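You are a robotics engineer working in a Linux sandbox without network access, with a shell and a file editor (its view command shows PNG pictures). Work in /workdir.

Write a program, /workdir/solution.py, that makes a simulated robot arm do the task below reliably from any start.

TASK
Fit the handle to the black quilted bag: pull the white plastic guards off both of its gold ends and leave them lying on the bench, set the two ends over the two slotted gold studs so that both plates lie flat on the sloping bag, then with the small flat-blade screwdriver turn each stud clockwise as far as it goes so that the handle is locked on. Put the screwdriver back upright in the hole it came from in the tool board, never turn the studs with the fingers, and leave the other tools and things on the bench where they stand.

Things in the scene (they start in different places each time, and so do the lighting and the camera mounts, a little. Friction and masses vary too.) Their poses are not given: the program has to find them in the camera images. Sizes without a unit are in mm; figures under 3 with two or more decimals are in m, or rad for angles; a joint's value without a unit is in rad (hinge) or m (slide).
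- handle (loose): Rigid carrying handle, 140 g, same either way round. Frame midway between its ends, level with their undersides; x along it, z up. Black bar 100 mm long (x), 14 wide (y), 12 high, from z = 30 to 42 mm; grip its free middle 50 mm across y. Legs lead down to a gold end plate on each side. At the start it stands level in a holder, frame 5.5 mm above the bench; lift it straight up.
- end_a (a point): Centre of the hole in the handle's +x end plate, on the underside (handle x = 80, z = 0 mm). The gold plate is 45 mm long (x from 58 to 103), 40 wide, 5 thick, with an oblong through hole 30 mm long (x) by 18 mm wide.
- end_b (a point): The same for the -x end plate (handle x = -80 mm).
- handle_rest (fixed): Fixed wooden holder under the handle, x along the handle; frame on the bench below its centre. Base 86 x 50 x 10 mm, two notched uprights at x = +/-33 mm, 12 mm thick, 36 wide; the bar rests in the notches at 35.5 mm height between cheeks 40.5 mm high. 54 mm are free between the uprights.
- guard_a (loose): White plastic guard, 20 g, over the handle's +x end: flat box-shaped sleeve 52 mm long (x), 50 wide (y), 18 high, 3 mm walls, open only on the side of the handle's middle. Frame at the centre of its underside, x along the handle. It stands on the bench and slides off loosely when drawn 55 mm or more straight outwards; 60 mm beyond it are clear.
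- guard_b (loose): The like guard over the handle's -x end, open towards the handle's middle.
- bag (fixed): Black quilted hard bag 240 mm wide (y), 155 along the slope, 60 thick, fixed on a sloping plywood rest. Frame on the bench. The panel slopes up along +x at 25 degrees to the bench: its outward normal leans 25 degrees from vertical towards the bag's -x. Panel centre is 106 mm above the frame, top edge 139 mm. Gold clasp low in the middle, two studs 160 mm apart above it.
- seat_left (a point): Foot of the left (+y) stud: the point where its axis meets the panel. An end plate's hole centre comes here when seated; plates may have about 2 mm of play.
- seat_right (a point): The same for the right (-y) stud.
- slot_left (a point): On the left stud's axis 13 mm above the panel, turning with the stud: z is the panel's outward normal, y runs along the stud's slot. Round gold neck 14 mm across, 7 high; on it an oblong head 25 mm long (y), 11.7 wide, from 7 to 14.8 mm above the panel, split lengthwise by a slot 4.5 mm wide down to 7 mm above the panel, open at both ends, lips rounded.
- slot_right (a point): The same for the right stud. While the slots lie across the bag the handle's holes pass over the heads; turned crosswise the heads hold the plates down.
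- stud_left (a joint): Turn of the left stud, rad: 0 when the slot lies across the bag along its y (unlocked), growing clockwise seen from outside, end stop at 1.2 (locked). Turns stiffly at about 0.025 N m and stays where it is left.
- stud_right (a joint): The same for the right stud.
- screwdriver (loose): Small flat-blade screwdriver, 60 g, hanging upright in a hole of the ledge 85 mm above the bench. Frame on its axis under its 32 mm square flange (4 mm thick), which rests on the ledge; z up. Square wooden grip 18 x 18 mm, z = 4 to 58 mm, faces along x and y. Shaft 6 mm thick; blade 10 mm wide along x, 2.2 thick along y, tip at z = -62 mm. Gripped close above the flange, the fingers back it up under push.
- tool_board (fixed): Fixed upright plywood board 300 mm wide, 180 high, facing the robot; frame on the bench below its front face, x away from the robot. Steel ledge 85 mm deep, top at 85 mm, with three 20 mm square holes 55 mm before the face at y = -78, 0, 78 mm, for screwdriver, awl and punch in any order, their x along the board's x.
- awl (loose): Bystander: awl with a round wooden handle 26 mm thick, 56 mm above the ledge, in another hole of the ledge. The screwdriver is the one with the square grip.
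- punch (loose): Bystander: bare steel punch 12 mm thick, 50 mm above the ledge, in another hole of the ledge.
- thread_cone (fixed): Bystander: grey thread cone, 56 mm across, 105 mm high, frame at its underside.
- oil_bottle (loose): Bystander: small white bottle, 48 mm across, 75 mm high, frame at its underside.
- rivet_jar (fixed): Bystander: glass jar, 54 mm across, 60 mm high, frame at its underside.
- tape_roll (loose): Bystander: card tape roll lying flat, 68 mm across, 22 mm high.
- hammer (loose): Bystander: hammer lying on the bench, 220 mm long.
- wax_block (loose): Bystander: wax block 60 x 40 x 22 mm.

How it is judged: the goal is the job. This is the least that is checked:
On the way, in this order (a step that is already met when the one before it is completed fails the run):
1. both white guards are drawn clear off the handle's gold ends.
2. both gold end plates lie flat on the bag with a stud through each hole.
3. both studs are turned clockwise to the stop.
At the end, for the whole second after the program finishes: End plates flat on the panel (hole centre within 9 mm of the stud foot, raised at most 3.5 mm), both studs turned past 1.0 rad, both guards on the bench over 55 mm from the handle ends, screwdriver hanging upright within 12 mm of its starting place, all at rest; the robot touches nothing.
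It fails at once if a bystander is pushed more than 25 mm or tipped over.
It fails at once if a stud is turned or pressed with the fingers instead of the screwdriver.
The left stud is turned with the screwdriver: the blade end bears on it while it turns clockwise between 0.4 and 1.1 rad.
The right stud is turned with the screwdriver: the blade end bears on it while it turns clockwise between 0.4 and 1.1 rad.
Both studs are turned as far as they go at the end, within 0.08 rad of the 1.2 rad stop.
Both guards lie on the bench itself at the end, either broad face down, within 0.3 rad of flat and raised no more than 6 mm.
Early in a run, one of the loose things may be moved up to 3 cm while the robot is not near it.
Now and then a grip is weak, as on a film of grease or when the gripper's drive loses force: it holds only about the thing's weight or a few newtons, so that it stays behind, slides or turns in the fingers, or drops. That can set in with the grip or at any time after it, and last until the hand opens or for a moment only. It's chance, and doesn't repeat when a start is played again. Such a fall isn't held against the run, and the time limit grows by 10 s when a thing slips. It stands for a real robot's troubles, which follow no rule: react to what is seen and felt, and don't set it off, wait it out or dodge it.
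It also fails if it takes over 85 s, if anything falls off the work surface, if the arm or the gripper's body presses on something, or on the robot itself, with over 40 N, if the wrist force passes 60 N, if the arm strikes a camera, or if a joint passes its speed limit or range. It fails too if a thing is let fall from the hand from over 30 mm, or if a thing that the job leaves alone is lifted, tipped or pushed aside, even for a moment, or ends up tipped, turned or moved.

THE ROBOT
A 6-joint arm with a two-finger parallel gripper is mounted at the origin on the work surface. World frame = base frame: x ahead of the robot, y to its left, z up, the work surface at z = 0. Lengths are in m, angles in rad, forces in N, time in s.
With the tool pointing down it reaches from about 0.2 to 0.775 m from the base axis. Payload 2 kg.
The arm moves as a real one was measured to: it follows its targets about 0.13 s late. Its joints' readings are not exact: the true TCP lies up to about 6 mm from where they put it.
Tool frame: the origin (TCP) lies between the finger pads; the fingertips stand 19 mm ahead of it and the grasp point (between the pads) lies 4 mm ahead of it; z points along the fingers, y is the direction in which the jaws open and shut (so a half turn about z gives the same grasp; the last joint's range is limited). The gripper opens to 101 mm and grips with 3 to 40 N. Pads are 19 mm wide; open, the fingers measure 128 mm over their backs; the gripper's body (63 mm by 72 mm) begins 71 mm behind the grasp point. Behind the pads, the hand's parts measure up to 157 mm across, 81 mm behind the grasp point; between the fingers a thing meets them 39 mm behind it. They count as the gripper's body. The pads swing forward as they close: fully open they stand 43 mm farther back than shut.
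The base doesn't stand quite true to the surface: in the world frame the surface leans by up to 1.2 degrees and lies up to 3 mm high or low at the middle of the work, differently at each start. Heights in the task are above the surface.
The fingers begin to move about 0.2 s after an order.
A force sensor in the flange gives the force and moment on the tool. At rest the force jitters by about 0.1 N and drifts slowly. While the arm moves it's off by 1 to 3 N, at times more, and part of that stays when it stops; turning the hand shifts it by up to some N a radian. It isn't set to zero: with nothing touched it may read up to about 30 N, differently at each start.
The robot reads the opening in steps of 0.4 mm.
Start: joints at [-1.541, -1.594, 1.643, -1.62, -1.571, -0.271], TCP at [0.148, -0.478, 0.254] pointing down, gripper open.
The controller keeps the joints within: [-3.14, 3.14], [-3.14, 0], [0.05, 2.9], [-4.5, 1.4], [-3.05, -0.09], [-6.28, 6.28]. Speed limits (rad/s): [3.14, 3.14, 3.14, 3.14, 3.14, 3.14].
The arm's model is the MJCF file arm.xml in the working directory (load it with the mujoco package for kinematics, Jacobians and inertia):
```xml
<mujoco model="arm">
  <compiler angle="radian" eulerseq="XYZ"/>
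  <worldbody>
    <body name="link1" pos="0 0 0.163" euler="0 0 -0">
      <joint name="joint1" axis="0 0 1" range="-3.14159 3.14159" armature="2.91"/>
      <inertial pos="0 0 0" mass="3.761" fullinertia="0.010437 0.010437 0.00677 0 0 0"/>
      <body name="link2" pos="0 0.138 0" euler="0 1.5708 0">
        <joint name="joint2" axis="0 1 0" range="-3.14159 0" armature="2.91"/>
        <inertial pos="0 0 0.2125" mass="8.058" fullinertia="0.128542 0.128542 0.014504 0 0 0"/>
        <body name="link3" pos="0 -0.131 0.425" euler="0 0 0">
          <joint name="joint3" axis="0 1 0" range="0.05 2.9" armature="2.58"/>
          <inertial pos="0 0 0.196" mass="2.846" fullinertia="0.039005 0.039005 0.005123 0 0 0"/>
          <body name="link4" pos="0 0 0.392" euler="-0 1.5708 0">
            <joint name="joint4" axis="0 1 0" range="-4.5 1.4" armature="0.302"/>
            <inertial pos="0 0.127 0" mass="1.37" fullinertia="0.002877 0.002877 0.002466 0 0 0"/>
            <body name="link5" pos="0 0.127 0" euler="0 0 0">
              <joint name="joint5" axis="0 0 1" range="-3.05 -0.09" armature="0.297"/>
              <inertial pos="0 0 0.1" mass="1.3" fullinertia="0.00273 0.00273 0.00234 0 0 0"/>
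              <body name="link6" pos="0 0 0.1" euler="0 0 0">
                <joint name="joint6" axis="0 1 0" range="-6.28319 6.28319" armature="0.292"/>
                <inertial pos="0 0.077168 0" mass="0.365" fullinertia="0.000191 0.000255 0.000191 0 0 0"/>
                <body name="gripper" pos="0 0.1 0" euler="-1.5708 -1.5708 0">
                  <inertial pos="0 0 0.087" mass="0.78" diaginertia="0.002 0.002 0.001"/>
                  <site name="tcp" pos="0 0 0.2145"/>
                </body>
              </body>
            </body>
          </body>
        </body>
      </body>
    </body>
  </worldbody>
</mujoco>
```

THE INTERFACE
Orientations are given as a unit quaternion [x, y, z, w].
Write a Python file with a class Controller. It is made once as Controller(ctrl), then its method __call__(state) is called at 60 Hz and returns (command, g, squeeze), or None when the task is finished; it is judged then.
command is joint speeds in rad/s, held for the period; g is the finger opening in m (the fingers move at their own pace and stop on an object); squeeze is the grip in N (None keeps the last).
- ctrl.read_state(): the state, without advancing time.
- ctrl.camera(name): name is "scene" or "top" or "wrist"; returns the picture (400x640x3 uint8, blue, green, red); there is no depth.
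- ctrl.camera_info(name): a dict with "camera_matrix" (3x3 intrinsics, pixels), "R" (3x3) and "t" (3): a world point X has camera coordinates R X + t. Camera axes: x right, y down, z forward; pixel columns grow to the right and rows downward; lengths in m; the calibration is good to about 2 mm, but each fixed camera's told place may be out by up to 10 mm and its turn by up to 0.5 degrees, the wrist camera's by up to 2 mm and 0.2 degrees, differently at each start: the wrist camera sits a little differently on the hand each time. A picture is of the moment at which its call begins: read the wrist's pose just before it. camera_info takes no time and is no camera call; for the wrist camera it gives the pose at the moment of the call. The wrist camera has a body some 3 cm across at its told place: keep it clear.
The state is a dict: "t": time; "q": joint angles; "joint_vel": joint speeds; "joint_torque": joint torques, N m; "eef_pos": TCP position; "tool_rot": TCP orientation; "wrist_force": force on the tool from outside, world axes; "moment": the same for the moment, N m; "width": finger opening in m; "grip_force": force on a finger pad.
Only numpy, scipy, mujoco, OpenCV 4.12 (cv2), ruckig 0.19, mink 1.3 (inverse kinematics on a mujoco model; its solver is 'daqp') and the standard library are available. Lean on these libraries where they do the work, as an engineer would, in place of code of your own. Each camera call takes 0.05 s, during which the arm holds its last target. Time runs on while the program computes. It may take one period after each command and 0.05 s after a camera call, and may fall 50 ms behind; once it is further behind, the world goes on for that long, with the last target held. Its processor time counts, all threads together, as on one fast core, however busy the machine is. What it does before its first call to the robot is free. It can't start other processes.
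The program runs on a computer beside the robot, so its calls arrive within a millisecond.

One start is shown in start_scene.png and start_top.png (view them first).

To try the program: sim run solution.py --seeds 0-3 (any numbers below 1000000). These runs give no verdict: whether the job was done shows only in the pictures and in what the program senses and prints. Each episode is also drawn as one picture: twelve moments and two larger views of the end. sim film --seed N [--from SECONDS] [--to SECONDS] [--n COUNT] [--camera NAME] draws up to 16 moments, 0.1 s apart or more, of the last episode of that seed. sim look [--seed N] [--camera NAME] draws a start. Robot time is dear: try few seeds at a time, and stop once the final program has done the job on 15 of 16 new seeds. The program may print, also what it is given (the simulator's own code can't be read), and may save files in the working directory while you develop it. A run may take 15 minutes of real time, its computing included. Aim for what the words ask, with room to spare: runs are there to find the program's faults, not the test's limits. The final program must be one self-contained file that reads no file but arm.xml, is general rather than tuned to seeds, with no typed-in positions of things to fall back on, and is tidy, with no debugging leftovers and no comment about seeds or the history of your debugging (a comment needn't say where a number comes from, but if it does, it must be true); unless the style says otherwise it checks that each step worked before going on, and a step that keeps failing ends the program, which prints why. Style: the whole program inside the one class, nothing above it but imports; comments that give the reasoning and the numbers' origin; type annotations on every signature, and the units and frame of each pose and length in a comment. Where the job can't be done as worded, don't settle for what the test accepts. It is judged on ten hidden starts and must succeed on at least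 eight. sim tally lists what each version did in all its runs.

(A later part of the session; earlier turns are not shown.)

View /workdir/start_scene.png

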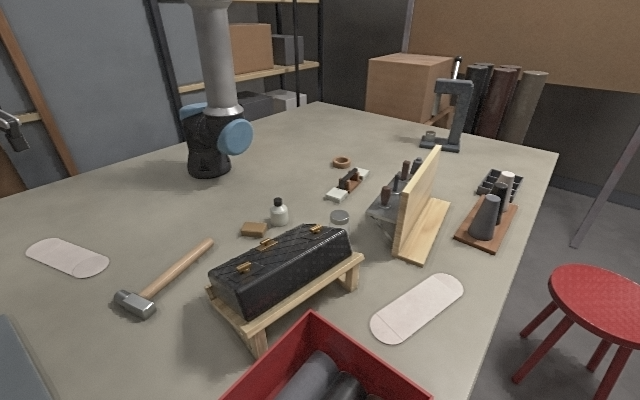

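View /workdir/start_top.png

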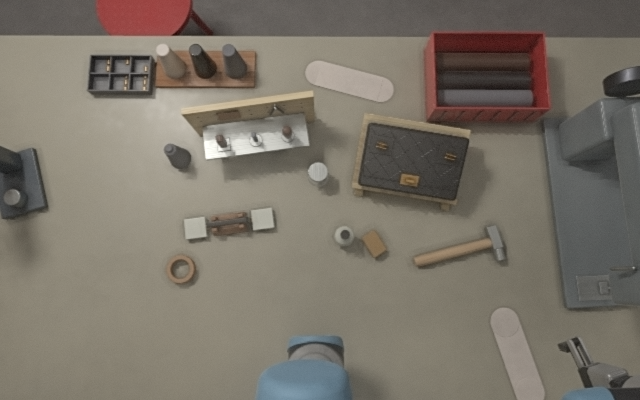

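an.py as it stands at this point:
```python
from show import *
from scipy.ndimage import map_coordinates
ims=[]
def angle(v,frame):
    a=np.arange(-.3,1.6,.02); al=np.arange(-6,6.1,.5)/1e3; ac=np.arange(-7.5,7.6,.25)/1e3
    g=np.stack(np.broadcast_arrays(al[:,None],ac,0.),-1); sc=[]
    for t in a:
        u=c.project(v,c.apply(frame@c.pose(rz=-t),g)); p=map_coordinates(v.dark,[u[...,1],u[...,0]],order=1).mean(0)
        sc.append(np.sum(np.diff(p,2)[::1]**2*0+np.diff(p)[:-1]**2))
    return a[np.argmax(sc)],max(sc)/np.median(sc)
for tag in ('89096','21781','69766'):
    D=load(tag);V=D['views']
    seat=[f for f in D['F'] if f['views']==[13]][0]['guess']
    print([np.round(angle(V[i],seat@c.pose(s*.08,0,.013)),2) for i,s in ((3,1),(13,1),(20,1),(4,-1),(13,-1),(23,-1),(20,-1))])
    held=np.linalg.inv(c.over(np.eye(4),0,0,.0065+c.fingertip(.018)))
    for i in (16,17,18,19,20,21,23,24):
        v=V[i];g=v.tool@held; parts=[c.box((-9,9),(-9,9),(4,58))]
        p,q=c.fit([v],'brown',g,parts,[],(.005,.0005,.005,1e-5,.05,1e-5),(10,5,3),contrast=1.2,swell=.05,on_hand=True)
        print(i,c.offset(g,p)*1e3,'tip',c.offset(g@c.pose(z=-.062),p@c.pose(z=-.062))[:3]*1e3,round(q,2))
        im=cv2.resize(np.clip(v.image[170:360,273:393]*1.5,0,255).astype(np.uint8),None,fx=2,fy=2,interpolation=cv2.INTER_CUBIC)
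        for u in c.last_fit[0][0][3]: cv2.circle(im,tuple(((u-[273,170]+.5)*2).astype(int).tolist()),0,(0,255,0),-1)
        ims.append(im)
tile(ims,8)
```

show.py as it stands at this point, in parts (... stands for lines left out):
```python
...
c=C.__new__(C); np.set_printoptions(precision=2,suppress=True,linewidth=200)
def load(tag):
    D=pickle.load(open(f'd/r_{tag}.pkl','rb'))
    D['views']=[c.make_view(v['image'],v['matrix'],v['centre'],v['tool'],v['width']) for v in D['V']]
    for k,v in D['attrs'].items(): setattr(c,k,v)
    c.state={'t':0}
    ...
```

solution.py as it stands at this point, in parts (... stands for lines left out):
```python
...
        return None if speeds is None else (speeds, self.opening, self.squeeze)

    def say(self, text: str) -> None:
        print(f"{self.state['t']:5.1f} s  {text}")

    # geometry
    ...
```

```bash
cd /workdir; cp solution.py v1.py; cat > solution.py <<'E'
import itertools
from types import SimpleNamespace
from typing import Any, Generator, Optional, Sequence

import cv2
import mink
import mujoco
import numpy as np
from ruckig import InputParameter, Ruckig, Trajectory
from scipy.ndimage import map_coordinates
from scipy.optimize import least_squares
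from scipy.spatial.transform import Rotation


class Controller:
    """Fits the handle to the bag and locks it with the screwdriver.

    The top camera gives rough places. Everything that is touched is then measured with the wrist camera from
    close to the arm pose that will touch it, so that the joints' reading errors (up to 6 mm) cancel.

    Conventions: a pose is a 4x4 matrix in the world frame unless its comment names another; lengths are in m,
    angles in rad, forces in N, times in s. Only shapes (`box`, search patches) are in mm, in the thing's own
    frame, and their sizes are the task's unless marked as measured. Frames other than the task's own:
      seat    midway between the stud feet, x towards the right stud, z along the panel's normal;
              this is the handle's frame when it is seated
      slot    on a stud's axis 13 mm above the panel, z along the normal, x as the seat's
      row     on the ledge's top at the middle hole, x towards the robot, z up
      held    a gripped thing's pose in the tool frame
    `side` is +1 for the stud or handle end on the frame's +x and -1 for the other.

    Steps are generators that yield the joint speeds for one period each.
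    """

    Steps = Generator[np.ndarray, None, Any]
    View = SimpleNamespace  # a picture with its projection and colour channels, see make_view

    DT = 1 / 60  # s, control period
    TRIES = 4  # attempts at one step before giving up
    FIXED = 1e-5  # prior spread (m or rad) that locks a degree of freedom in a fit
    SLOPE = np.radians(25)  # of the bag's panel
    STUD_X = 0.08  # m, studs and end holes from the middle, along the seat's or handle's x
    SLOT_Z = 0.013  # m, slot frame above the panel
    TIP_Z = -0.062  # m, blade tip in the screwdriver's frame
    BAR_WIDTH, GRIP_WIDTH, GUARD_WIDTH = 0.014, 0.018, 0.05  # m, across the jaws

    # Search patterns: (x, y, length along x, length along y, warmth), mm, later patches painted over earlier.
    # Warmth is +1 for wood and gold, 0 for the bench, -1 for black, white and steel. The rest's rim, the places
    # of the studs and clasp along the slope and the ledge's 250 mm width are measured from camera pictures.
    BAG = ((0, 0, 165, 262, 1), (0, 0, 140, 240, -1), (35, 80, 14, 25, 1), (35, -80, 14, 25, 1), (-40, 0, 28, 44, 1))
    BOARD = ((0, 0, 220, 300, 0), (20, 0, 40, 300, 1), (-42.5, 0, 85, 250, -1))
    LEDGE = ((0, 0, 100, 290, 0), (-12.5, 0, 85, 250, -1), (-40, 0, 30, 250, -0.4))  # its back mirrors the wood
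    GUARDED_HANDLE = ((0, 0, 240, 76, 0), (0, 0, 86, 50, 1), (0, 0, 110, 14, -0.5),
                      (81, 0, 52, 50, -1), (-81, 0, 52, 50, -1))
    GUARD = ((0, 0, 60, 64, 0), (0, 0, 52, 50, -1))
    BARE_HANDLE = ((80, 0, 45, 40, 1), (-80, 0, 45, 40, 1), (80, 0, 26, 14, 0), (-80, 0, 26, 14, 0), (0, 0, 90, 14, -1))

    class Failed(Exception):
        """A step could not be done; the message says why."""

    def __init__(self, ctrl: Any) -> None:
        cv2.setNumThreads(1)  # processor time counts for all threads together
        model = mujoco.MjModel.from_xml_path("arm.xml")
        self.arm = mink.Configuration(model)  # the commanded joint angles, which the real arm follows late
        self.ik_task = mink.FrameTask("tcp", "site", position_cost=1.0, orientation_cost=0.3)
        self.ik_limits = [mink.ConfigurationLimit(model),  # 2.6 rad/s leaves room below the joints' 3.14
                          mink.VelocityLimit(model, {f"joint{i}": 2.6 for i in range(1, 7)})]
        self.ctrl = ctrl
        self.state = ctrl.read_state()
        self.arm.update(np.array(self.state["q"]))
        self.target = self.arm.get_transform_frame_to_world("tcp", "site").as_matrix()  # commanded tool pose
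        self.parked = self.target  # the start pose, which leaves the top camera a free view
        self.opening, self.squeeze = 0.101, 20.0  # m, N: the standing order to the gripper
        self.force = np.array(self.state["wrist_force"])  # N, world axes, smoothed and not zeroed
        self.camera_shift = np.zeros(3)  # m, tool frame: the wrist camera's true place less its told one
        self.bench_warmth: dict[str, float] = {}  # by camera
        self.steps = self.job()

    def __call__(self, state: dict) -> Optional[tuple[np.ndarray, float, float]]:
        self.state = state
        self.force = self.force + 0.5 * (state["wrist_force"] - self.force)
        try:
            speeds = next(self.steps, None)
        except self.Failed as why:
            self.say(f"giving up: {why}")
            return None
        return None if speeds is None else (speeds, self.opening, self.squeeze)

    def say(self, text: str) -> None:
        print(f"{self.state['t']:5.1f} s  {text}")

    # ------------------------------------------------------------------ the job

    def job(self) -> Steps:
        self.calibrate_wrist_camera()
        bag, board, handle = self.survey()
        seat, slots, turns = yield from self.measure_studs(bag)
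        handle = yield from self.pull_guards(handle)
        yield from self.mount_handle(handle, seat)
        hole = yield from self.find_screwdriver(board)
        hold = yield from self.take_screwdriver(hole)
        for side in (1, -1):
            hold = yield from self.lock_stud(slots[side], turns[side], hole, hold)
        yield from self.hang_screwdriver(hole, hold)
        self.say("done: handle locked on, screwdriver back in its hole")

    def survey(self) -> list[np.ndarray]:
        """Rough poses (about 20 mm, 5 degrees) of the panel's centre, the ledge's back edge and the guards' tops."""
        view = self.picture("top")
        facing = np.radians(np.arange(-60, 61, 5))  # bag and board face the robot
        any_way = np.radians(np.arange(-180, 0, 5))  # the handle is the same either way round
        found = []
        for name, height, pattern, yaws in (("bag", 0.106, self.BAG, facing), ("tool board", 0.085, self.BOARD, facing),
                                            ("handle", 0.018, self.GUARDED_HANDLE, any_way)):
            pose, score = self.search_bench(view, height, pattern, yaws)
            if score < 0.2:
                raise self.Failed(f"the top camera does not show the {name}")
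            found.append(pose)
        return found

    def measure_studs(self, bag: np.ndarray) -> Steps:
        """Returns the seat pose, and by side the slot pose and the stud's turn, measured while the studs are bare."""
        # The studs stand 39 mm up the slope from the panel's centre (measured); this only aims the camera.
        seat = bag @ self.pose(ry=-self.SLOPE) @ self.pose(0.039, rz=-np.pi / 2)
        spread = np.array([0.03, 0.03, 0.01, self.FIXED, 0.01, 0.2])
        sightings = []  # (view, side, pixel of the slot's centre, weights of its column and row)

        def misfit(x: np.ndarray) -> np.ndarray:
            moved = seat @ self.pose(*x)
            gaps = [weight * (self.project(view, self.apply(moved, (side * self.STUD_X, 0, self.SLOT_Z))) - pixel)
                    for view, side, pixel, weight in sightings]
            return np.concatenate(gaps + [0.5 * x / spread])

        # One view of both studs from where the handle will be set down, then one of each from where the blade will
        # enter it. The arm's error across the seat differs by 2 mm between these poses, so the single views only
        # add the studs' heights (picture rows) to the seat; each then gives its own slot's place.
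        for x, sides, weight in ((0.02, (1, -1), (1, 1)), (self.STUD_X, (1,), (0, 1)), (-self.STUD_X, (-1,), (0, 1))):
            view = yield from self.look(self.over(seat, x, 0, 0.11))
            for side in sides:
                centre = self.fit_stud(view, seat @ self.pose(side * self.STUD_X, 0, self.SLOT_Z))
                sightings.append((view, side, self.project(view, centre), np.array(weight)))
            seat = seat @ self.pose(*least_squares(misfit, np.zeros(6), x_scale=spread).x)
        slots, turns = {}, {}
        for view, side, pixel, _ in sightings[2:]:
            slots[side] = self.onto_plane(view, pixel, seat @ self.pose(z=self.SLOT_Z))
            turns[side] = self.read_turn(view, slots[side])
        return seat, slots, turns

    def pull_guards(self, rough: np.ndarray) -> Steps:
        """Draws both guards off; `rough` is the handle's place at the guards' tops. Returns the handle's pose."""
        self.opening = 0.064  # 7 mm of room on each side of a guard
        above = self.over(rough, 0.04, 0, 0.125)  # from here both guards are in the picture
        overview = yield from self.look(self.at_height(above, 0.22), above)
        top, score = self.search(overview, rough, self.GUARDED_HANDLE, 0.05, np.radians(np.arange(-18, 19, 1.5)), 0.002)
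        if score < 0.3:
            raise self.Failed("the wrist camera does not show the handle")
        base = top @ self.pose(z=-0.018)  # on the bench under the handle's middle
        starts = []
        for side in (1, -1):
            starts.append((yield from self.pull_guard(base @ self.pose(0.081 * side), side, overview)))
        base[:3, 3] = (starts[0][:3, 3] + starts[1][:3, 3]) / 2
        return base @ self.pose(z=0.0055)

    def pull_guard(self, rough: np.ndarray, side: int, overview: View) -> Steps:
        """Draws one guard 60 mm outwards along the bench. Returns the pose it started from."""
        view = yield from self.look(self.over(rough, z=0.08))
        start = guard = self.fit_guard([overview, view], rough, side)
        goal = start @ self.pose(0.06 * side)
        height = 0.006 + self.fingertip(self.GUARD_WIDTH)  # fingertips 6 mm above the bench
        for _ in range(self.TRIES):
            x, y = self.offset(start, guard)[:2]  # the jaws stay square to the handle and straighten the guard
            yield from self.move(self.over(start, x, y, height + 0.014))
            yield from self.move(self.over(start, x, y, height), speed=0.05, limit=8)
            if (yield from self.grip(self.GUARD_WIDTH, 15)):
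                # Rising 1 mm on the way allows for the bench's lean; the sleeve has 2.5 mm of room under the plate.
                yield from self.move(self.over(goal, z=height + 0.001), speed=0.12, limit=12)
            yield from self.release(0.064)
            view = yield from self.look(self.target @ self.pose(z=-0.06))
            guard = self.fit_guard([view], start @ self.pose(0.03 * side), side)
            drawn = side * self.offset(start, guard)[0]
            if drawn > 0.057:
                self.say(f"guard drawn off by {1000 * drawn:.0f} mm")
                return start
            self.say(f"guard came only {1000 * drawn:.0f} mm, gripping again")
        raise self.Failed("a guard does not come off")

    def mount_handle(self, handle: np.ndarray, seat: np.ndarray) -> Steps:
        """Brings the handle from its rough pose to the seat, fetching it again from wherever a slip leaves it."""
        handle = yield from self.inspect_handle(handle)
        for _ in range(self.TRIES + 1):
            if handle is None:
                handle = yield from self.find_dropped_handle(seat)
            held = yield from self.take_handle(handle)
            if held is not None:
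                handle = yield from self.set_handle_down(seat, held)
            if handle is not None:
                handle = yield from self.inspect_handle(handle)
            if handle is not None:
                # m, seat frame. A hole lets its stud through within 3 mm; a plate caught on a head is 15 mm up.
                ends = self.apply(np.linalg.inv(seat) @ handle, [(self.STUD_X, 0, 0), (-self.STUD_X, 0, 0)])
                errors = ends - [(self.STUD_X, 0, 0), (-self.STUD_X, 0, 0)]
                if np.all(abs(errors) < (0.006, 0.005, 0.006)):
                    self.say(f"handle seated, its ends {1000 * errors[0, 2]:.1f} and {1000 * errors[1, 2]:.1f} mm up")
                    return
            self.say("the handle is not seated, fetching it again")
        raise self.Failed("the handle does not get seated")

    def inspect_handle(self, rough: np.ndarray) -> Steps:
        """Pose of the handle standing within 30 mm of `rough`, or None if it is not there."""
        self.opening = 0.07  # the far plate shows between the fingers
        view = yield from self.look(self.target @ self.pose(z=-0.04), self.over(rough, 0.025, 0, 0.115))
        top, _ = self.search(view, rough @ self.pose(z=0.005), self.BARE_HANDLE, 0.03, np.arange(-0.3, 0.31, 0.03), 0.002)
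        found = top @ self.pose(z=-0.005)
        # One end may rest on a stud's head or an upright: 15 mm over 160 mm is 0.09 rad.
        guesses = [rough, found] + [found @ self.pose(z=0.007, ry=tilt) for tilt in (0.09, -0.09)]
        return self.fit_handle(view, guesses, (0.01, 0.01, 0.01, 0.003, 0.02, 0.1))

    def find_dropped_handle(self, seat: np.ndarray) -> Steps:
        """Pose of the handle standing on its plates anywhere on the bench or on the bag's panel."""
        self.opening = 0.07
        yield from self.move(self.at_height(self.target, 0.26), self.parked)
        yield from self.settle()
        view = self.picture("top")
        yaws = np.radians(np.arange(-180, 0, 5))
        candidates = [self.search_bench(view, 0.005, self.BARE_HANDLE, yaws),
                      self.search(view, seat @ self.pose(z=0.005), self.BARE_HANDLE, 0.12, yaws + np.pi / 2, 0.004)]
        for top, _ in sorted(candidates, key=lambda candidate: -candidate[1]):
            yield from self.move(self.at_height(self.target, 0.26), self.at_height(self.over(top), 0.26))
            handle = yield from self.inspect_handle(top @ self.pose(z=-0.005))
            if handle is not None:
                return handle
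        raise self.Failed("the handle was dropped and does not stand upright anywhere in sight")

    def take_handle(self, handle: np.ndarray) -> Steps:
        """Grips the bar and lifts it 35 mm. Returns `held`, or None with the handle left where it was."""
        self.opening = 0.034
        height = 0.033  # TCP above the plates' undersides: the bar (30 to 42 mm) lies well inside the pads
        yield from self.move(self.over(handle, z=0.085), self.over(handle, z=height + 0.016))
        yield from self.move(self.over(handle, z=height), speed=0.05, limit=8)
        if (yield from self.grip(self.BAR_WIDTH, 40)):
            gripped = self.target
            held = np.linalg.inv(gripped) @ handle
            view = yield from self.look(gripped @ self.pose(z=-0.035))
            seen = self.fit_held_handle(view, held)
            if seen is not None and abs(self.offset(held, seen)[2]) < 0.006:
                return seen
            self.say("the handle slipped as it was lifted")
            yield from self.move(gripped, speed=0.04, limit=6)
        yield from self.release(0.036)
        return None

    def set_handle_down(self, seat: np.ndarray, held: np.ndarray) -> Steps:
        """Carries the handle to the seat and lets go. Returns its rough pose, or None if it fell on the way."""
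        hover = seat @ self.pose(z=0.05) @ np.linalg.inv(held)
        yield from self.move(self.at_height(self.target, max(0.2, self.target[2, 3])), hover @ self.pose(z=-0.015), hover)
        # m, seat frame. The holes leave 2.5 mm along the handle and 2 mm across, which sets the steps.
        for x, y in ((0, 0), (0, 0.002), (0, -0.002), (0.003, 0), (-0.003, 0)):
            yield from self.settle()
            seen = self.fit_held_handle(self.picture(), held)
            if self.state["width"] < self.BAR_WIDTH / 2:
                self.say("the handle fell on the way")
                return None
            held = held if seen is None else seen
            place = seat @ self.pose(x, y)
            to_tool = np.linalg.inv(held)
            yield from self.move(place @ self.pose(z=0.022) @ to_tool)  # the heads are 14.8 mm high
            if not (yield from self.move(place @ self.pose(z=0.006) @ to_tool, speed=0.025, limit=6)):
                yield from self.move(place @ self.pose(z=-0.005) @ to_tool, speed=0.01, limit=7)
            if self.offset(seat, self.tool() @ held)[2] < 0.008:
                break
            self.say("a plate landed on a stud's head")
            yield from self.move(place @ self.pose(z=0.028) @ to_tool)
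        else:
            raise self.Failed("the handle's holes do not go over the studs")
        yield from self.release(0.036)
        return seat

    def find_screwdriver(self, board: np.ndarray) -> Steps:
        """Pose of the hole (on the ledge's top, axes as the row's) that holds the tool with the square grip."""
        self.opening = 0.1  # takes the fingers out of the picture
        row = board @ self.pose(-0.055, rz=np.pi)  # the camera stays on the robot's side of the board
        view = yield from self.look(self.at_height(self.target, 0.26), self.over(row, -0.01, 0, 0.15))
        row, _ = self.search(view, row, self.LEDGE, 0.04, np.radians(np.arange(-10, 11, 2)), 0.003)
        row, quality = self.fit([view], "steel", row, [self.box((-55, 30), (-125, 125), (0,))], [],
                                (0.01, 0.01, 0.01, 0.005, 0.001, 0.05), (10, 5, 3), contrast=1)
        if quality < 0.5:
            raise self.Failed("the wrist camera does not show the ledge")
        holes = [row @ self.pose(y=y) for y in (-0.078, 0, 0.078)]
        self.opening = 0.04
        for hole in sorted(holes, key=lambda hole: -self.fit_hanging_screwdriver(view, hole)[1]):
            if (yield from self.inspect_screwdriver(hole)) is not None:
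                return hole
        raise self.Failed("no tool on the ledge has a square grip")

    def inspect_screwdriver(self, hole: np.ndarray) -> Steps:
        """Pose of the screwdriver hanging upright in the hole, or None if it does not."""
        view = yield from self.look(self.over(hole, z=0.1))  # fingertips 25 mm above the tools
        driver, quality = self.fit_hanging_screwdriver(view, hole)
        # In trial pictures the square grip scored over 0.7 from here and the awl under 0.4.
        return driver if quality > 0.55 else None

    def take_screwdriver(self, hole: np.ndarray) -> Steps:
        """Grips the screwdriver and draws it out. Returns the hold: `held`, and how the grip looked at that pose."""
        height = 0.0065 + self.fingertip(self.GRIP_WIDTH)  # fingertips 2.5 mm above the flange, to back it up
        for _ in range(self.TRIES):
            driver = yield from self.inspect_screwdriver(hole)
            if driver is None:
                raise self.Failed("the screwdriver does not hang in its hole")
            yield from self.move(self.over(driver, z=height + 0.012), speed=0.15, limit=12)
            yield from self.move(self.over(driver, z=height), speed=0.03, limit=6)
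            if (yield from self.grip(self.GRIP_WIDTH, 40)):
                gripped = self.target
                held = np.linalg.inv(gripped) @ driver
                hold = SimpleNamespace(held=held, looked=self.fit_held_grip(self.picture(), held)[0])
                # After 25 mm the blade is still in the hole, so a screwdriver that slides out falls back into place.
                view = yield from self.look(gripped @ self.pose(z=-0.025))
                if self.holds_firmly(hold, self.track_screwdriver(view, hold)):
                    yield from self.move(self.over(driver, z=height + 0.075), speed=0.2, limit=12)
                    return hold
                self.say("the screwdriver slipped as it was lifted")
                yield from self.move(gripped, speed=0.03, limit=5)
            yield from self.release(0.04)
        raise self.Failed("the screwdriver does not stay in the hand")

    def lock_stud(self, slot: np.ndarray, turn: float, hole: np.ndarray, hold: SimpleNamespace) -> Steps:
        """Turns one stud from `turn` to its stop. Returns the hold on the screwdriver, renewed if that slipped."""
        regrips = 0
        # m, across the slot: its rounded lips guide in a blade that is up to about 2 mm off.
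        for aside in (0, 0, 0.002, -0.002, 0.004, -0.004):
            entry = slot @ self.pose(rz=-turn) @ self.pose(y=aside)
            held = yield from self.hover_blade(entry, hold)
            if not self.holds_firmly(hold, held) and regrips < 2:
                self.say("the screwdriver slipped, hanging it up to grip it afresh")
                regrips += 1
                yield from self.hang_screwdriver(hole, hold)
                hold = yield from self.take_screwdriver(hole)
                held = yield from self.hover_blade(entry, hold)
            # Seen slips are allowed for; below that the grip's known pose is better than the picture's.
            held = hold.held if self.holds_firmly(hold, held) else held
            stopped = yield from self.drive_stud(entry, turn, np.linalg.inv(held @ self.pose(z=self.TIP_Z)))
            view = yield from self.look(self.target @ self.pose(z=-0.03))
            turn = self.read_turn(view, slot)
            self.say(f"stud at {turn:.2f} rad, stop {'felt' if stopped else 'not felt'}")
            if turn > (1.13 if stopped else 1.17):  # the stop is at 1.2 and the reading good to about 0.03
                return hold
        raise self.Failed("a stud does not turn to its stop")

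    def hover_blade(self, entry: np.ndarray, hold: SimpleNamespace) -> Steps:
        """Brings the blade's tip 25 mm above `entry` (a slot pose). Returns `held` as it is seen there."""
        hover = entry @ self.pose(z=0.025 - self.TIP_Z) @ np.linalg.inv(hold.held)
        gap = np.linalg.norm(hover[:3, 3] - self.target[:3, 3])
        if gap > 0.2:  # from the board: with the TCP at 0.29 m the tip passes over the board, the tools and the handle
            yield from self.move(self.at_height(self.target, 0.29), hover @ self.pose(z=-0.05), hover)
        elif gap > 0.05:  # from the other stud: over the handle's 42 mm
            yield from self.move(self.target @ self.pose(z=-0.025), hover @ self.pose(z=-0.03), hover)
        view = yield from self.look(hover)
        return self.track_screwdriver(view, hold)

    def drive_stud(self, entry: np.ndarray, turn: float, to_tool: np.ndarray) -> Steps:
        """Sets the blade in the slot and turns clockwise. `to_tool`: the tool's pose in the blade tip's frame.

        Returns whether the stop was felt.
        """
        yield from self.move(entry @ self.pose(z=0.007) @ to_tool)
        yield from self.move(entry @ self.pose(z=-0.011) @ to_tool, speed=0.012, limit=5)
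        depth = self.offset(entry, self.tool() @ np.linalg.inv(to_tool))[2]
        if depth > -0.0005:  # in the slot frame the lips are at +1.8 mm and the floor at -6 mm
            self.say("the blade missed the slot")
            return False
        seated = entry @ self.pose(z=depth + 0.0004)  # eases the push, with the blade still on the slot's floor
        yield from self.move(seated @ to_tool)
        yield from self.wait(0.1)
        free_force, torques = self.force, []
        angle, rate, stopped = 0.0, 0.0, False
        # The blade's play in the slot puts the stop about 0.35 rad (measured) beyond the stud's own 1.2.
        while turn + angle < 1.9 and not stopped:
            rate = min(rate + 4 * self.DT, 0.9 if turn + angle < 1.35 else 0.4)
            angle += rate * self.DT
            yield self.servo(seated @ self.pose(rz=-angle) @ to_tool)
            # The sensor's zero wanders as the hand turns, so the stop is a rise over the last 0.6 s. 0.12 N m is five
            # times the stud's friction; grip and stop yield about 1 rad per N m (measured).
            torques.append(self.state["moment"] @ entry[:3, 2])
            rise = np.mean(torques[-3:]) - np.mean(torques[-40:][:6])
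            stopped = rise > 0.12 and turn + angle > 1.3
            pried_open = self.state["width"] > self.GRIP_WIDTH + 0.003
            if pried_open or rise > 0.35 or np.linalg.norm(self.force - free_force) > 20:
                break
        # Unwind only the spring in the grip, so that the blade comes free without turning the stud back.
        yield from self.move(seated @ self.pose(rz=-max(angle - 0.15, 0.0)) @ to_tool)
        return stopped

    def hang_screwdriver(self, hole: np.ndarray, hold: SimpleNamespace) -> Steps:
        """Hangs the screwdriver in the hole, and leaves the open hand above it."""
        clear = hole @ self.pose(z=0.1)  # the screwdriver's pose with its tip 38 mm above the ledge
        hover = clear @ np.linalg.inv(hold.held)
        yield from self.move(self.target @ self.pose(z=-0.025), self.at_height(self.target, 0.29),
                             self.at_height(hover @ self.pose(0.02), 0.28), hover)
        # m, along the hole's x, the only way the tip can swing between flat pads; the blade has 5 mm of room.
        for x in (0, 0.006, -0.006, 0.012, -0.012):
            yield from self.settle()
            held = self.track_screwdriver(self.picture(), hold)
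            held = hold.held if self.holds_firmly(hold, held) else held
            to_tool = np.linalg.inv(held)
            yield from self.move(hole @ self.pose(x, 0, 0.07) @ to_tool)
            if not (yield from self.move(hole @ self.pose(x, 0, 0.05) @ to_tool, speed=0.04, limit=6)):
                break
            self.say("the blade landed on the ledge")
            yield from self.move(hole @ self.pose(x, 0, 0.08) @ to_tool)
        else:
            raise self.Failed("the blade does not find its hole")
        if not (yield from self.move(hole @ self.pose(x, 0, 0.008) @ to_tool, speed=0.07, limit=8)):
            yield from self.move(hole @ self.pose(x, 0, -0.005) @ to_tool, speed=0.015, limit=4)
        yield from self.release(0.04)
        yield from self.move(self.at_height(self.target, self.target[2, 3] + 0.05))
        driver = yield from self.inspect_screwdriver(hole)
        if driver is None:
            raise self.Failed("the screwdriver was let go but does not hang upright")
        self.say(f"screwdriver hangs {1000 * np.linalg.norm(self.offset(hole, driver)[:2]):.0f} mm from the hole's centre")

    # ------------------------------------------------------------------ measuring the things

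    def calibrate_wrist_camera(self) -> None:
        """Finds the wrist camera's true place on the hand from the open fingers, dark against the bench."""
        view = self.picture()
        # mm, tool frame. The pads are seen 1 mm farther apart than the opening reads (measured).
        half, tip = 500 * view.width + 0.5, 1000 * self.fingertip(view.width)
        fingers = [self.box((-9.5, 9.5), (s * half, s * (half + 13)), (tip - 25, tip)) for s in (1, -1)]
        # Only the tips and pads have a plain shape: the fingers' backs and roots are left out.
        covers = [self.box((-12, 12), (s * (half + 12), s * (half + 30)), (tip - 40, tip + 3)) for s in (1, -1)]
        covers.append(self.box((-12, 12), (-70, 70), (tip - 40, tip - 27)))
        seen, quality = self.fit([view], "dark", view.tool, fingers, covers, (0.003,) * 3 + (self.FIXED,) * 3,
                                 (10, 4, 3), contrast=5, swell=1e-3, in_hand=True)
        if quality > 0.6:
            self.camera_shift = -self.offset(view.tool, seen)[:3]
        else:
            self.say("the fingers are not seen clearly, keeping the wrist camera's told place")

    def fit_stud(self, view: View, rough: np.ndarray) -> np.ndarray:
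        """World point of the slot frame's origin, for a bare stud within 35 mm of the slot pose `rough`."""
        _, _, stats, centres = cv2.connectedComponentsWithStats((view.warm > 0.25).astype(np.uint8))
        blobs = [self.onto_plane(view, centre, rough) for centre, area in zip(centres, stats[:, cv2.CC_STAT_AREA])
                 if 250 < area < 2000]  # pixels; a stud covers 600 to 1200
        gaps = [np.linalg.norm(blob[:3, 3] - rough[:3, 3]) for blob in blobs]
        if not blobs or min(gaps) > 0.035:
            raise self.Failed("the wrist camera does not show a stud")
        # mm, slot frame: the head's two halves with their rounded lips, and the neck that fills the gap between them.
        halves = [np.vstack([self.box((-12.5, 12.5), (y - 1.8, y + 1.8), (-6, 0)),
                             self.box((-11.2, 11.2), (y - 1.3, y + 1.3), (1.3,)),
                             self.box((-10.7, 10.7), (y,), (1.8,))]) for y in (4.05, -4.05)]
        neck = np.vstack([self.box((7 * np.cos(a),), (7 * np.sin(a),), (-13, -6)) for a in np.arange(16) * np.pi / 8])
        slot, quality = self.fit([view], "warm", blobs[np.argmin(gaps)], halves, [neck],
                                 (0.01, 0.01) + (self.FIXED,) * 3 + (0.3,), (3, 3, 2), contrast=0.02, swell=1)
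        if quality < 0.3:
            raise self.Failed("the gold spot on the bag has not the shape of a stud")
        return slot[:3, 3]

    def read_turn(self, view: View, slot: np.ndarray) -> float:
        """The stud's clockwise turn: the direction along which the middle of its head shows the sharpest stripes."""
        along, across = np.arange(-0.006, 0.0061, 0.0005), np.arange(-0.0075, 0.0076, 0.00025)  # m, within the hole
        grid = np.stack(np.broadcast_arrays(along[:, None], across, 0.0), axis=-1)
        turns = np.arange(-0.2, 1.4, 0.02)
        sharpness = []
        for turn in turns:
            pixels = self.project(view, self.apply(slot @ self.pose(rz=-turn), grid))
            sharpness.append(np.sum(np.diff(self.sample(view.dark, pixels).mean(axis=0)) ** 2))
        return float(turns[np.argmax(sharpness)])

    def fit_guard(self, views: list[View], rough: np.ndarray, side: int) -> np.ndarray:
        """Pose of the guard within 40 mm of `rough`, from its bright top. A second view adds its height."""
        top, _ = self.search(views[-1], rough @ self.pose(z=0.018), self.GUARD, 0.04, np.arange(-0.3, 0.31, 0.1), 0.002)
        bar = self.box((-24 * side, -70 * side), (-10, 10), (5, 48))  # may hide part of the open side
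        spread = (0.01, 0.01, 0.005 if len(views) > 1 else self.FIXED, self.FIXED, self.FIXED, 0.2)
        guard, quality = self.fit(views, "white", top @ self.pose(z=-0.018), [self.box((-26, 26), (-25, 25), (18,))],
                                  [bar], spread, (8, 4, 3), contrast=3, swell=1)
        if quality < 0.3:
            raise self.Failed("the wrist camera does not show a guard")
        return guard

    def fit_handle(self, view: View, guesses: list[np.ndarray], spread: Sequence[float]) -> Optional[np.ndarray]:
        """The handle's pose from the outline of its gold plates, or None if no guess leads to it."""
        plates = [self.box((58 * s, 103 * s), (-20, 20), (5,)) for s in (1, -1)]
        covers = [self.box((44 * s, 62 * s), (-9, 9), (0, 42)) for s in (1, -1)]  # the legs
        covers.append(self.box((-52, 52), (-8, 8), (30, 42)))  # the bar
        best, best_quality = None, 0.65
        for guess in guesses:
            handle, quality = self.fit([view], "gold", guess, plates, covers, spread, (10, 5, 3), contrast=3)
            if quality > best_quality:
                best, best_quality = handle, quality
            if quality > 0.9:
                break
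        return best

    def fit_held_handle(self, view: View, held: np.ndarray) -> Optional[np.ndarray]:
        """`held` as it is now, from the plate under the camera, or None if the handle is not seen in the hand."""
        if view.width < self.BAR_WIDTH / 2:
            return None
        pivot = self.pose(z=0.036)  # handle frame: the middle of the bar
        guesses = [view.tool @ held @ self.pose(z=drop) @ pivot @ self.pose(ry=tilt) @ np.linalg.inv(pivot)
                   for drop in (0, -0.015) for tilt in (0, 0.15, -0.15, 0.3, -0.3)]
        handle = self.fit_handle(view, guesses, (0.005, 0.001, 0.005, 0.001, 0.02, 0.005))
        if handle is None:
            return None
        # One plate gives its own place along x to 0.5 mm but its height only to 3 mm (measured): less is not a slip.
        seen = np.linalg.inv(view.tool) @ handle
        change = self.offset(held, seen)
        return seen if abs(change[2]) > 0.004 or abs(change[4]) > 0.03 else held @ self.pose(change[0])

    def fit_hanging_screwdriver(self, view: View, hole: np.ndarray) -> tuple[np.ndarray, float]:
        """Pose and fit quality of a square grip standing upright on the ledge near the hole."""
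        return self.fit([view], "brown", hole, [self.box((-9, 9), (-9, 9), (4, 58))], [],
                        (0.005, 0.005) + (self.FIXED,) * 3 + (0.03,), (12, 6, 3), contrast=1.2)

    def fit_held_grip(self, view: View, held: np.ndarray) -> tuple[np.ndarray, float]:
        """Tool-frame pose and fit quality of the screwdriver, which between flat pads can only slide or swing."""
        pivot = self.pose(z=0.02)  # screwdriver frame: the middle of the pads
        grip = self.box((-9, 9), (-9, 9), (4 - 20, 58 - 20))
        best, best_quality = held, 0.0
        for slide, swing in itertools.product((0, -0.012, -0.024), (0, 0.2, -0.2)):
            guess = view.tool @ held @ pivot @ self.pose(ry=swing) @ self.pose(z=slide)
            pose, quality = self.fit([view], "brown", guess, [grip], [],
                                     (self.FIXED, 0.001, 0.005, self.FIXED, 0.05, self.FIXED), (10, 5, 3),
                                     contrast=1.2, swell=2, in_hand=True)
            if quality > best_quality + 0.05:
                best, best_quality = np.linalg.inv(view.tool) @ pose @ np.linalg.inv(pivot), quality
            if quality > 0.7:
                break
        return best, best_quality

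    def track_screwdriver(self, view: View, hold: SimpleNamespace) -> np.ndarray:
        """`held` as it is now. Comparing with how the grip looked when it was taken cancels the fit's bias."""
        looks, quality = self.fit_held_grip(view, hold.looked)
        return looks @ np.linalg.inv(hold.looked) @ hold.held if quality > 0.35 else hold.held

    def holds_firmly(self, hold: SimpleNamespace, held: np.ndarray) -> bool:
        """Whether the fingers still press and the blade's tip is within 4 mm of where it was when gripped."""
        tip = (0, 0, self.TIP_Z)
        moved = np.linalg.norm(self.apply(held, tip) - self.apply(hold.held, tip))
        return moved < 0.004 and self.gripping(self.GRIP_WIDTH)

    # ------------------------------------------------------------------ vision tools

    def look(self, *goals: np.ndarray) -> Steps:
        """Moves through the tool poses and returns the wrist camera's view from the last."""
        yield from self.move(*goals)
        yield from self.settle()
        return self.picture()

    def picture(self, camera: str = "wrist") -> View:
        self.state = self.ctrl.read_state()
        info, tool = self.ctrl.camera_info(camera), self.tool()
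        image = self.ctrl.camera(camera)
        rotation = np.array(info["R"])
        centre = -rotation.T @ info["t"] + (tool[:3, :3] @ self.camera_shift if camera == "wrist" else 0)
        matrix = info["camera_matrix"] @ np.c_[rotation, -rotation @ centre]
        view = self.make_view(camera, image, matrix, centre, tool, self.state["width"])
        # The middle of each camera's first picture is mostly bare bench.
        self.bench_warmth.setdefault(camera, float(np.median(view.warm[160:260, 100:540])))
        return view

    def make_view(self, camera: str, image: np.ndarray, matrix: np.ndarray, centre: np.ndarray, tool: np.ndarray,
                  width: float) -> View:
        """`matrix` (3x4) projects world points, `centre` is the camera's world point, `width` the opening.

        Colour ratios (warm, brown) hardly change with light and shade; colour differences and plain levels put
        edges in the right place. Each channel is high on the thing it is used for.
        """
        blue, green, red = cv2.split(cv2.GaussianBlur(image.astype(np.float32), (0, 0), 0.7) + 8)  # +8 calms the blacks
        return self.View(camera=camera, matrix=matrix, centre=centre, tool=tool, width=width,
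                         warm=cv2.log(red / blue), brown=100 * cv2.log(red / green),
                         gold=red - blue, steel=blue - red, white=blue, dark=-green)

    @staticmethod
    def project(view: View, points: np.ndarray) -> np.ndarray:
        """Pixels (column, row) of world points."""
        homogeneous = points @ view.matrix[:, :3].T + view.matrix[:, 3]
        return homogeneous[..., :2] / homogeneous[..., 2:]

    @staticmethod
    def sample(channel: np.ndarray, pixels: np.ndarray) -> np.ndarray:
        return map_coordinates(channel, [pixels[..., 1], pixels[..., 0]], order=1, mode="nearest")

    def onto_plane(self, view: View, pixel: np.ndarray, frame: np.ndarray) -> np.ndarray:
        """The pose `frame`, slid in its xy plane until its origin shows at the pixel."""
        x, y, w = np.linalg.solve(view.matrix @ frame[:, [0, 1, 3]], [*pixel, 1])
        return frame @ self.pose(x / w, y / w)

    def search_bench(self, view: View, height: float, pattern: Sequence[tuple],
                     yaws: np.ndarray) -> tuple[np.ndarray, float]:
        """`search` at a height above the bench, over 0.8 m square around the middle of the arm's reach ahead."""
        return self.search(view, self.pose(0.5, 0, height), pattern, 0.4, yaws, 0.005)

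    def search(self, view: View, plane: np.ndarray, pattern: Sequence[tuple], span: float, yaws: np.ndarray,
               cell: float) -> tuple[np.ndarray, float]:
        """Best pose and score (1 is perfect) of a pattern in the xy plane of the pose `plane`.

        It is tried within `span` of the origin in steps of `cell`, turned by each of `yaws` about z.
        """
        # Grey lies 0.16 below the bench's warmth in the top camera and 0.08 in the paler wrist camera (measured).
        warmth = (view.warm - self.bench_warmth[view.camera]) / (0.16 if view.camera == "top" else 0.08)
        warmth[cv2.dilate((warmth < -2.8).astype(np.uint8), np.ones((5, 5))) > 0] = 0  # the robot's blue caps
        warmth = np.clip(warmth, -1, 1)
        nx, ny = (int(max(abs(patch[i]) + patch[i + 2] / 2 for patch in pattern) / 1000 / cell) for i in (0, 1))
        grid_x, grid_y = np.meshgrid(np.arange(-nx, nx + 1) * cell, np.arange(-ny, ny + 1) * cell)
        template = np.zeros(grid_x.shape, np.float32)
        for x, y, length_x, length_y, value in pattern:
            share = (np.clip((length_x / 2000 - abs(grid_x - x / 1000)) / cell + 0.5, 0, 1)
                     * np.clip((length_y / 2000 - abs(grid_y - y / 1000)) / cell + 0.5, 0, 1))
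            template += share * (value - template)
        n = int(span / cell)
        cells = np.array([[cell, 0, -(n + nx) * cell], [0, cell, -(n + ny) * cell], [0, 0, 0], [0, 0, 1]])
        best, best_score = plane, -np.inf
        for yaw in yaws:
            turned = plane @ self.pose(rz=yaw)
            flat = cv2.warpPerspective(warmth, view.matrix @ turned @ cells, (2 * (n + nx) + 1, 2 * (n + ny) + 1),
                                       flags=cv2.INTER_LINEAR | cv2.WARP_INVERSE_MAP)
            cost, _, (i, j), _ = cv2.minMaxLoc(cv2.matchTemplate(flat, template, cv2.TM_SQDIFF))
            score = 1 - cost / np.sum(template ** 2)
            if score > best_score:
                best, best_score = turned @ self.pose((i - n) * cell, (j - n) * cell), score
        return best, best_score

    def fit(self, views: list[View], channel: str, guess: np.ndarray, parts: list[np.ndarray], covers: list[np.ndarray],
            spread: Sequence[float], reaches: Sequence[int], contrast: float, swell: float = 0.05,
            in_hand: bool = False) -> tuple[np.ndarray, float]:
        """Moves the pose `guess` until the outline of `parts` lies where the channel falls off most steeply.

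        `parts` and `covers` (which only hide) are corners of convex bodies in the thing's frame. `spread` is the prior
        on the six `pose` numbers and `swell` that on blur widening the outline (pixels). Each round looks for edges
        `reaches` pixels to either side, and takes those that fall by `contrast` per pixel. Returns the pose and the
        quality: the share of the outline that ends within a pixel of an edge.
        """
        spread = np.r_[spread, swell]
        edges = []

        def misfit(x: np.ndarray) -> np.ndarray:
            moved = guess @ self.pose(*x[:6])
            gaps = [np.sum((self.project(view, self.apply(moved, points)) - pixels) * normals, axis=1) + x[6]
                    for view, points, normals, pixels in edges]
            return np.concatenate(gaps + [x / spread])

        x = np.zeros(7)
        for reach in reaches:
            pose, edges, tried = guess @ self.pose(*x[:6]), [], 0
            steps = np.arange(-reach - 0.5, reach + 0.6, 0.5)
            for view in views:
                points, normals = self.outline(view, pose, parts, covers)
                if not in_hand:
                    seen = self.clear_of_hand(view, self.apply(pose, points))
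                    points, normals = points[seen], normals[seen]
                pixels = self.project(view, self.apply(pose, points))
                values = self.sample(getattr(view, channel), pixels[:, None] + steps[:, None] * normals[:, None])
                fall = values[:, :-2] - values[:, 2:]
                steepest = fall.max(axis=1)
                weight = np.clip(fall - 0.6 * steepest[:, None], 0, None) ** 2 + 1e-12  # centroid of the peak
                pixels += normals * (weight @ steps[1:-1] / weight.sum(axis=1))[:, None]
                strong = steepest > contrast
                edges.append((view, points[strong], normals[strong], pixels[strong]))
                tried += len(points)
            if sum(len(edge[1]) for edge in edges) < 12:
                return guess, 0.0
            x = least_squares(misfit, x, loss="soft_l1", f_scale=0.5, x_scale=spread, max_nfev=10).x
        return guess @ self.pose(*x[:6]), np.sum(abs(misfit(x)[:-7]) < 1) / tried

    def outline(self, view: View, pose: np.ndarray, parts: list[np.ndarray],
                covers: list[np.ndarray]) -> tuple[np.ndarray, np.ndarray]:
        """Points (thing's frame) about 2 pixels apart on the free outline, and their outward picture normals."""
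        hulls = []
        for corners in parts + covers:
            pixels = self.project(view, self.apply(pose, corners)).astype(np.float32)
            order = cv2.convexHull(pixels, returnPoints=False)[:, 0]
            hulls.append((corners[order], pixels[order]))
        points, normals = [], []
        for k, (corners, pixels) in enumerate(hulls[:len(parts)]):
            others = [hull for j, (_, hull) in enumerate(hulls) if j != k]
            for i in range(len(corners)):
                edge = pixels[i] - pixels[i - 1]
                length = np.linalg.norm(edge)
                count = min(round(length / 2), 30)
                for share in (np.arange(count) + 0.5) / max(count, 1):
                    pixel = (pixels[i - 1] + share * edge).tolist()
                    if all(cv2.pointPolygonTest(hull, pixel, True) < -1.5 for hull in others):
                        points.append(corners[i - 1] + share * (corners[i] - corners[i - 1]))
                        normals.append((edge[1] / length, -edge[0] / length))
        return np.reshape(points, (-1, 3)), np.reshape(normals, (-1, 2))

    def clear_of_hand(self, view: View, points: np.ndarray) -> np.ndarray:
        """Which world points the wrist camera sees: before the fingers, beyond their tips or between them."""
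        to_tool = np.linalg.inv(view.tool)
        eye, local = self.apply(to_tool, view.centre), self.apply(to_tool, points)
        face = 0.011  # m, tool x of the fingers' side towards the camera
        crossing = eye + (local - eye) * (eye[0] - face) / np.maximum(eye[0] - local[:, :1], 1e-6)
        free = ((local[:, 0] > face) | (crossing[:, 2] > self.fingertip(view.width) + 0.002)
                | (abs(crossing[:, 1]) < view.width / 2 - 0.003))
        pixels = self.project(view, points)
        return free & np.all((pixels > 4) & (pixels < (635, 362)), axis=1)  # the gripper's body fills the last rows

    # ------------------------------------------------------------------ motion

    def servo(self, target: np.ndarray) -> np.ndarray:
        """Joint speeds that bring the commanded tool pose to `target` in one period."""
        self.target = target
        self.ik_task.set_target(mink.SE3.from_matrix(target))
        speeds = mink.solve_ik(self.arm, [self.ik_task], self.DT, "daqp", 1e-8, limits=self.ik_limits)
        self.arm.integrate_inplace(speeds, self.DT)
        return speeds

    def move(self, *goals: np.ndarray, speed: float = 0.55, limit: Optional[float] = None) -> Steps:
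        """Moves in straight lines through the tool poses at up to `speed` (m/s), rounding the corners.

        With a `limit` it halts once the wrist force has changed by that much, and returns whether it did.
        """
        start, legs, begin, end = self.target, [], 0.0, 0.0
        for here, there in zip((start,) + goals, goals):
            shift = there[:3, 3] - here[:3, 3]
            turn = Rotation.from_matrix(there[:3, :3] @ here[:3, :3].T).as_rotvec()
            length = max(np.linalg.norm(shift), 0.35 * np.linalg.norm(turn), 1e-6)  # 0.35 m/rad: at most 1.6 rad/s
            plan, profile = InputParameter(1), Trajectory(1)
            plan.current_position, plan.target_position = [0.0], [length]
            plan.max_velocity, plan.max_acceleration, plan.max_jerk = [speed], [1.5], [12.0]
            Ruckig(1).calculate(plan, profile)
            begin = end - min(0.25, (end - begin) / 2, profile.duration / 2)  # overlap with the leg before
            end = begin + profile.duration
            legs.append((begin, profile, shift / length, turn / length))
        free_force = self.force
        for t in np.arange(self.DT, end + self.DT + (0.15 if limit else 0), self.DT):  # the arm arrives 0.13 s late
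            target = start.copy()
            for begin, profile, shift, turn in legs:
                travelled = profile.at_time(min(max(t - begin, 0.0), profile.duration))[0][0]
                target[:3, 3] += travelled * shift
                target[:3, :3] = cv2.Rodrigues(travelled * turn)[0] @ target[:3, :3]
            yield self.servo(target)
            if limit and np.linalg.norm(self.force - free_force) > limit:
                self.target = self.tool()  # take back the lead that the command has over the arm
                yield from self.wait(0.2)
                return True
        return False

    def wait(self, seconds: float) -> Steps:
        for _ in range(round(seconds / self.DT)):
            yield self.servo(self.target)

    def settle(self) -> Steps:
        """Waits until the arm is within 0.3 mm and 2 mrad of its command, for 0.7 s at most."""
        for _ in range(42):
            error = self.offset(self.target, self.tool())
            if np.linalg.norm(error[:3]) < 0.0003 and np.linalg.norm(error[3:]) < 0.002:
                return
            yield self.servo(self.target)

    def grip(self, width: float, squeeze: float) -> Steps:
        """Closes the fingers; returns whether they press on a thing of that width."""
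        self.opening, self.squeeze = 0.0, squeeze
        for _ in range(48):  # 0.8 s: 0.2 s of delay and up to 40 mm at 0.13 m/s (measured)
            yield self.servo(self.target)
            if self.gripping(width):
                break
        yield from self.wait(0.12)
        if not self.gripping(width):
            self.say(f"poor grip: {1000 * self.state['width']:.0f} mm, {self.state['grip_force']:.0f} N")
        return self.gripping(width)

    def gripping(self, width: float) -> bool:
        return abs(self.state["width"] - width) < 0.003 and self.state["grip_force"] > 0.5 * self.squeeze

    def release(self, opening: float) -> Steps:
        self.opening = opening
        for _ in range(60):
            yield self.servo(self.target)
            if self.state["width"] > opening - 0.003:
                return
        raise self.Failed("the fingers do not open")

    # ------------------------------------------------------------------ geometry

    def tool(self) -> np.ndarray:
        """The tool's pose as the joints read."""
        pose = self.pose(*self.state["eef_pos"])
        pose[:3, :3] = Rotation.from_quat(self.state["tool_rot"]).as_matrix()
        return pose

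    @staticmethod
    def fingertip(width: float) -> float:
        """Tool z of the fingertips: 19 mm when shut, on 55 mm links that draw them back 43 mm when fully open."""
        shut = 0.0576  # sine of the links' angle when shut, solved from those 43 mm and the 101 mm opening
        return 0.019 - 0.055 * (np.sqrt(1 - shut ** 2) - np.sqrt(1 - (shut + width / 0.11) ** 2))

    @staticmethod
    def pose(x: float = 0, y: float = 0, z: float = 0, rx: float = 0, ry: float = 0, rz: float = 0) -> np.ndarray:
        """Pose from a shift and a rotation vector; `frame @ pose(...)` takes them in that frame's axes."""
        pose = np.eye(4)
        pose[:3, :3] = cv2.Rodrigues(np.array([rx, ry, rz], float))[0]
        pose[:3, 3] = x, y, z
        return pose

    @staticmethod
    def offset(frame: np.ndarray, pose: np.ndarray) -> np.ndarray:
        """The six numbers that give `pose` in `frame`."""
        relative = np.linalg.inv(frame) @ pose
        return np.r_[relative[:3, 3], Rotation.from_matrix(relative[:3, :3]).as_rotvec()]

    def over(self, frame: np.ndarray, x: float = 0, y: float = 0, z: float = 0) -> np.ndarray:
        """Tool pose at a point of `frame`, pointing down its z, jaws along its y, the camera on its +x side."""
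        return frame @ self.pose(x, y, z, rx=np.pi)

    @staticmethod
    def at_height(pose: np.ndarray, z: float) -> np.ndarray:
        """The pose moved straight up or down to the world height z."""
        moved = pose.copy()
        moved[2, 3] = z
        return moved

    @staticmethod
    def apply(pose: np.ndarray, points: Any) -> np.ndarray:
        """Points given in the frame `pose`, in that pose's parent frame."""
        return np.asarray(points) @ pose[:3, :3].T + pose[:3, 3]

    @staticmethod
    def box(x: Sequence[float], y: Sequence[float], z: Sequence[float]) -> np.ndarray:
        """Corners in m of a box whose limits are given in mm."""
        return np.array(list(itertools.product(x, y, z))) / 1000
E
cat > wrap.txt <<'E'

import pickle
Base=Controller
class Controller(Base):
    def __init__(s,c):
        np.set_printoptions(precision=2,suppress=True,linewidth=200)
        s.V=[];s.S=[];s.F=[];s.N=[]
        super().__init__(c)
    def make_view(s,camera,image,matrix,centre,tool,width):
        v=super().make_view(camera,image,matrix,centre,tool,width); v.idx=len(s.V)
        s.V.append(dict(image=image,matrix=v.matrix,centre=v.centre,tool=v.tool,width=v.width,t=s.state['t'],cam=camera)); return v
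    def fit(s,views,ch,guess,parts,covers,*a,**k):
        r=super().fit(views,ch,guess,parts,covers,*a,**k)
        s.F.append(dict(views=[v.idx for v in views],ch=ch,guess=guess,parts=parts,covers=covers,a=a,k=k,pose=r[0],q=r[1])); return r
    def track_screwdriver(s,view,hold):
        r=super().track_screwdriver(view,hold); s.N.append((view.idx,np.round((s.apply(r,(0,0,-.062))-s.apply(hold.held,(0,0,-.062)))*1e3,1).tolist(),round(float(s.F[-1]['q']),2))); return r
    def __call__(s,st):
        r=super().__call__(st)
        s.S.append((st,s.target.copy(),s.opening))
        if r is None or (st['t']>84 and len(s.S)%60==0):
            tag='%05d'%(abs(s.V[1]['centre'][0])*1e7%1e5)
            pickle.dump(dict(V=s.V,S=s.S,F=s.F,attrs=dict(bench_warmth=s.bench_warmth)),open('d/r_%s.pkl'%tag,'wb')); print('tag',tag,' '.join('%s%d:%.2f'%(f['ch'][:2],f['views'][-1],f['q']) for f in s.F)); print(s.N)
        return r
E
sed -i "s/c.make_view(v\['image'\]/c.make_view(v.get('cam'),v['image']/" show.py
cat > an.py <<'E'
from show import *
for tag in ('89096','21781','69766'):
    D=load(tag);V=D['views']
    held=np.linalg.inv(c.over(np.eye(4),0,0,.0065+c.fingertip(.018)))
    l,q=c.fit_held_grip(V[16],held); print(c.offset(held,l)*1e3,q)
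    h=c.View(held=held,looked=l)
    for i in (16,17,18,19,20,21,23,24):
        r=c.track_screwdriver(V[i],h); print(' ',i,(c.apply(r,(0,0,-.062))-c.apply(held,(0,0,-.062)))*1e3,round(c.fit_held_grip(V[i],l)[1],2))
E
python an.py
```

```text
[-1.52 -0.01 -0.14 -0.   76.29 -0.  ] 0.7307692307692307
  16 [ 0.01 -0.01  0.01] 0.75
  17 [ 0.19 -0.11 -0.06] 0.76
  18 [-0.09 -0.01 -0.08] 0.6
  19 [-0.19  0.06 -0.27] 0.62
  20 [ 7.17  0.75 -2.9 ] 0.41
  21 [ 1.15 -0.06  0.18] 0.76
  23 [5.48 0.05 1.96] 0.7
  24 [ 0.08 -0.11  0.07] 0.81
[-1.53 -0.16  0.48 -0.   76.37 -0.  ] 0.6305732484076433
  16 [-0.05  0.   -0.02] 0.64
  17 [0.59 0.03 0.24] 0.64
  18 [-1.12 -0.34 -1.05] 0.77
  19 [-1.13 -0.41 -1.17] 0.75
  20 [-19.7    0.15  14.49] 0.55
  21 [-1.01 -0.38 -1.13] 0.77
  23 [ 1.43 -0.14  0.92] 0.63
  24 [-0.32  0.03 -0.17] 0.62
[-1.44  0.19  0.21  0.   71.83 -0.  ] 0.8012820512820513
  16 [-0.02 -0.   -0.01] 0.8
  17 [ 0.72 -0.03 -0.03] 0.83
  18 [-1.69 -0.04 -0.57] 0.61
  19 [-1.52 -0.1  -0.57] 0.66
  20 [-21.12   0.18  13.24] 0.54
  21 [-1.07 -0.02 -0.36] 0.58
  23 [ 4.98 -0.89 -1.86] 0.47
  24 [0.22 0.03 0.23] 0.78
```

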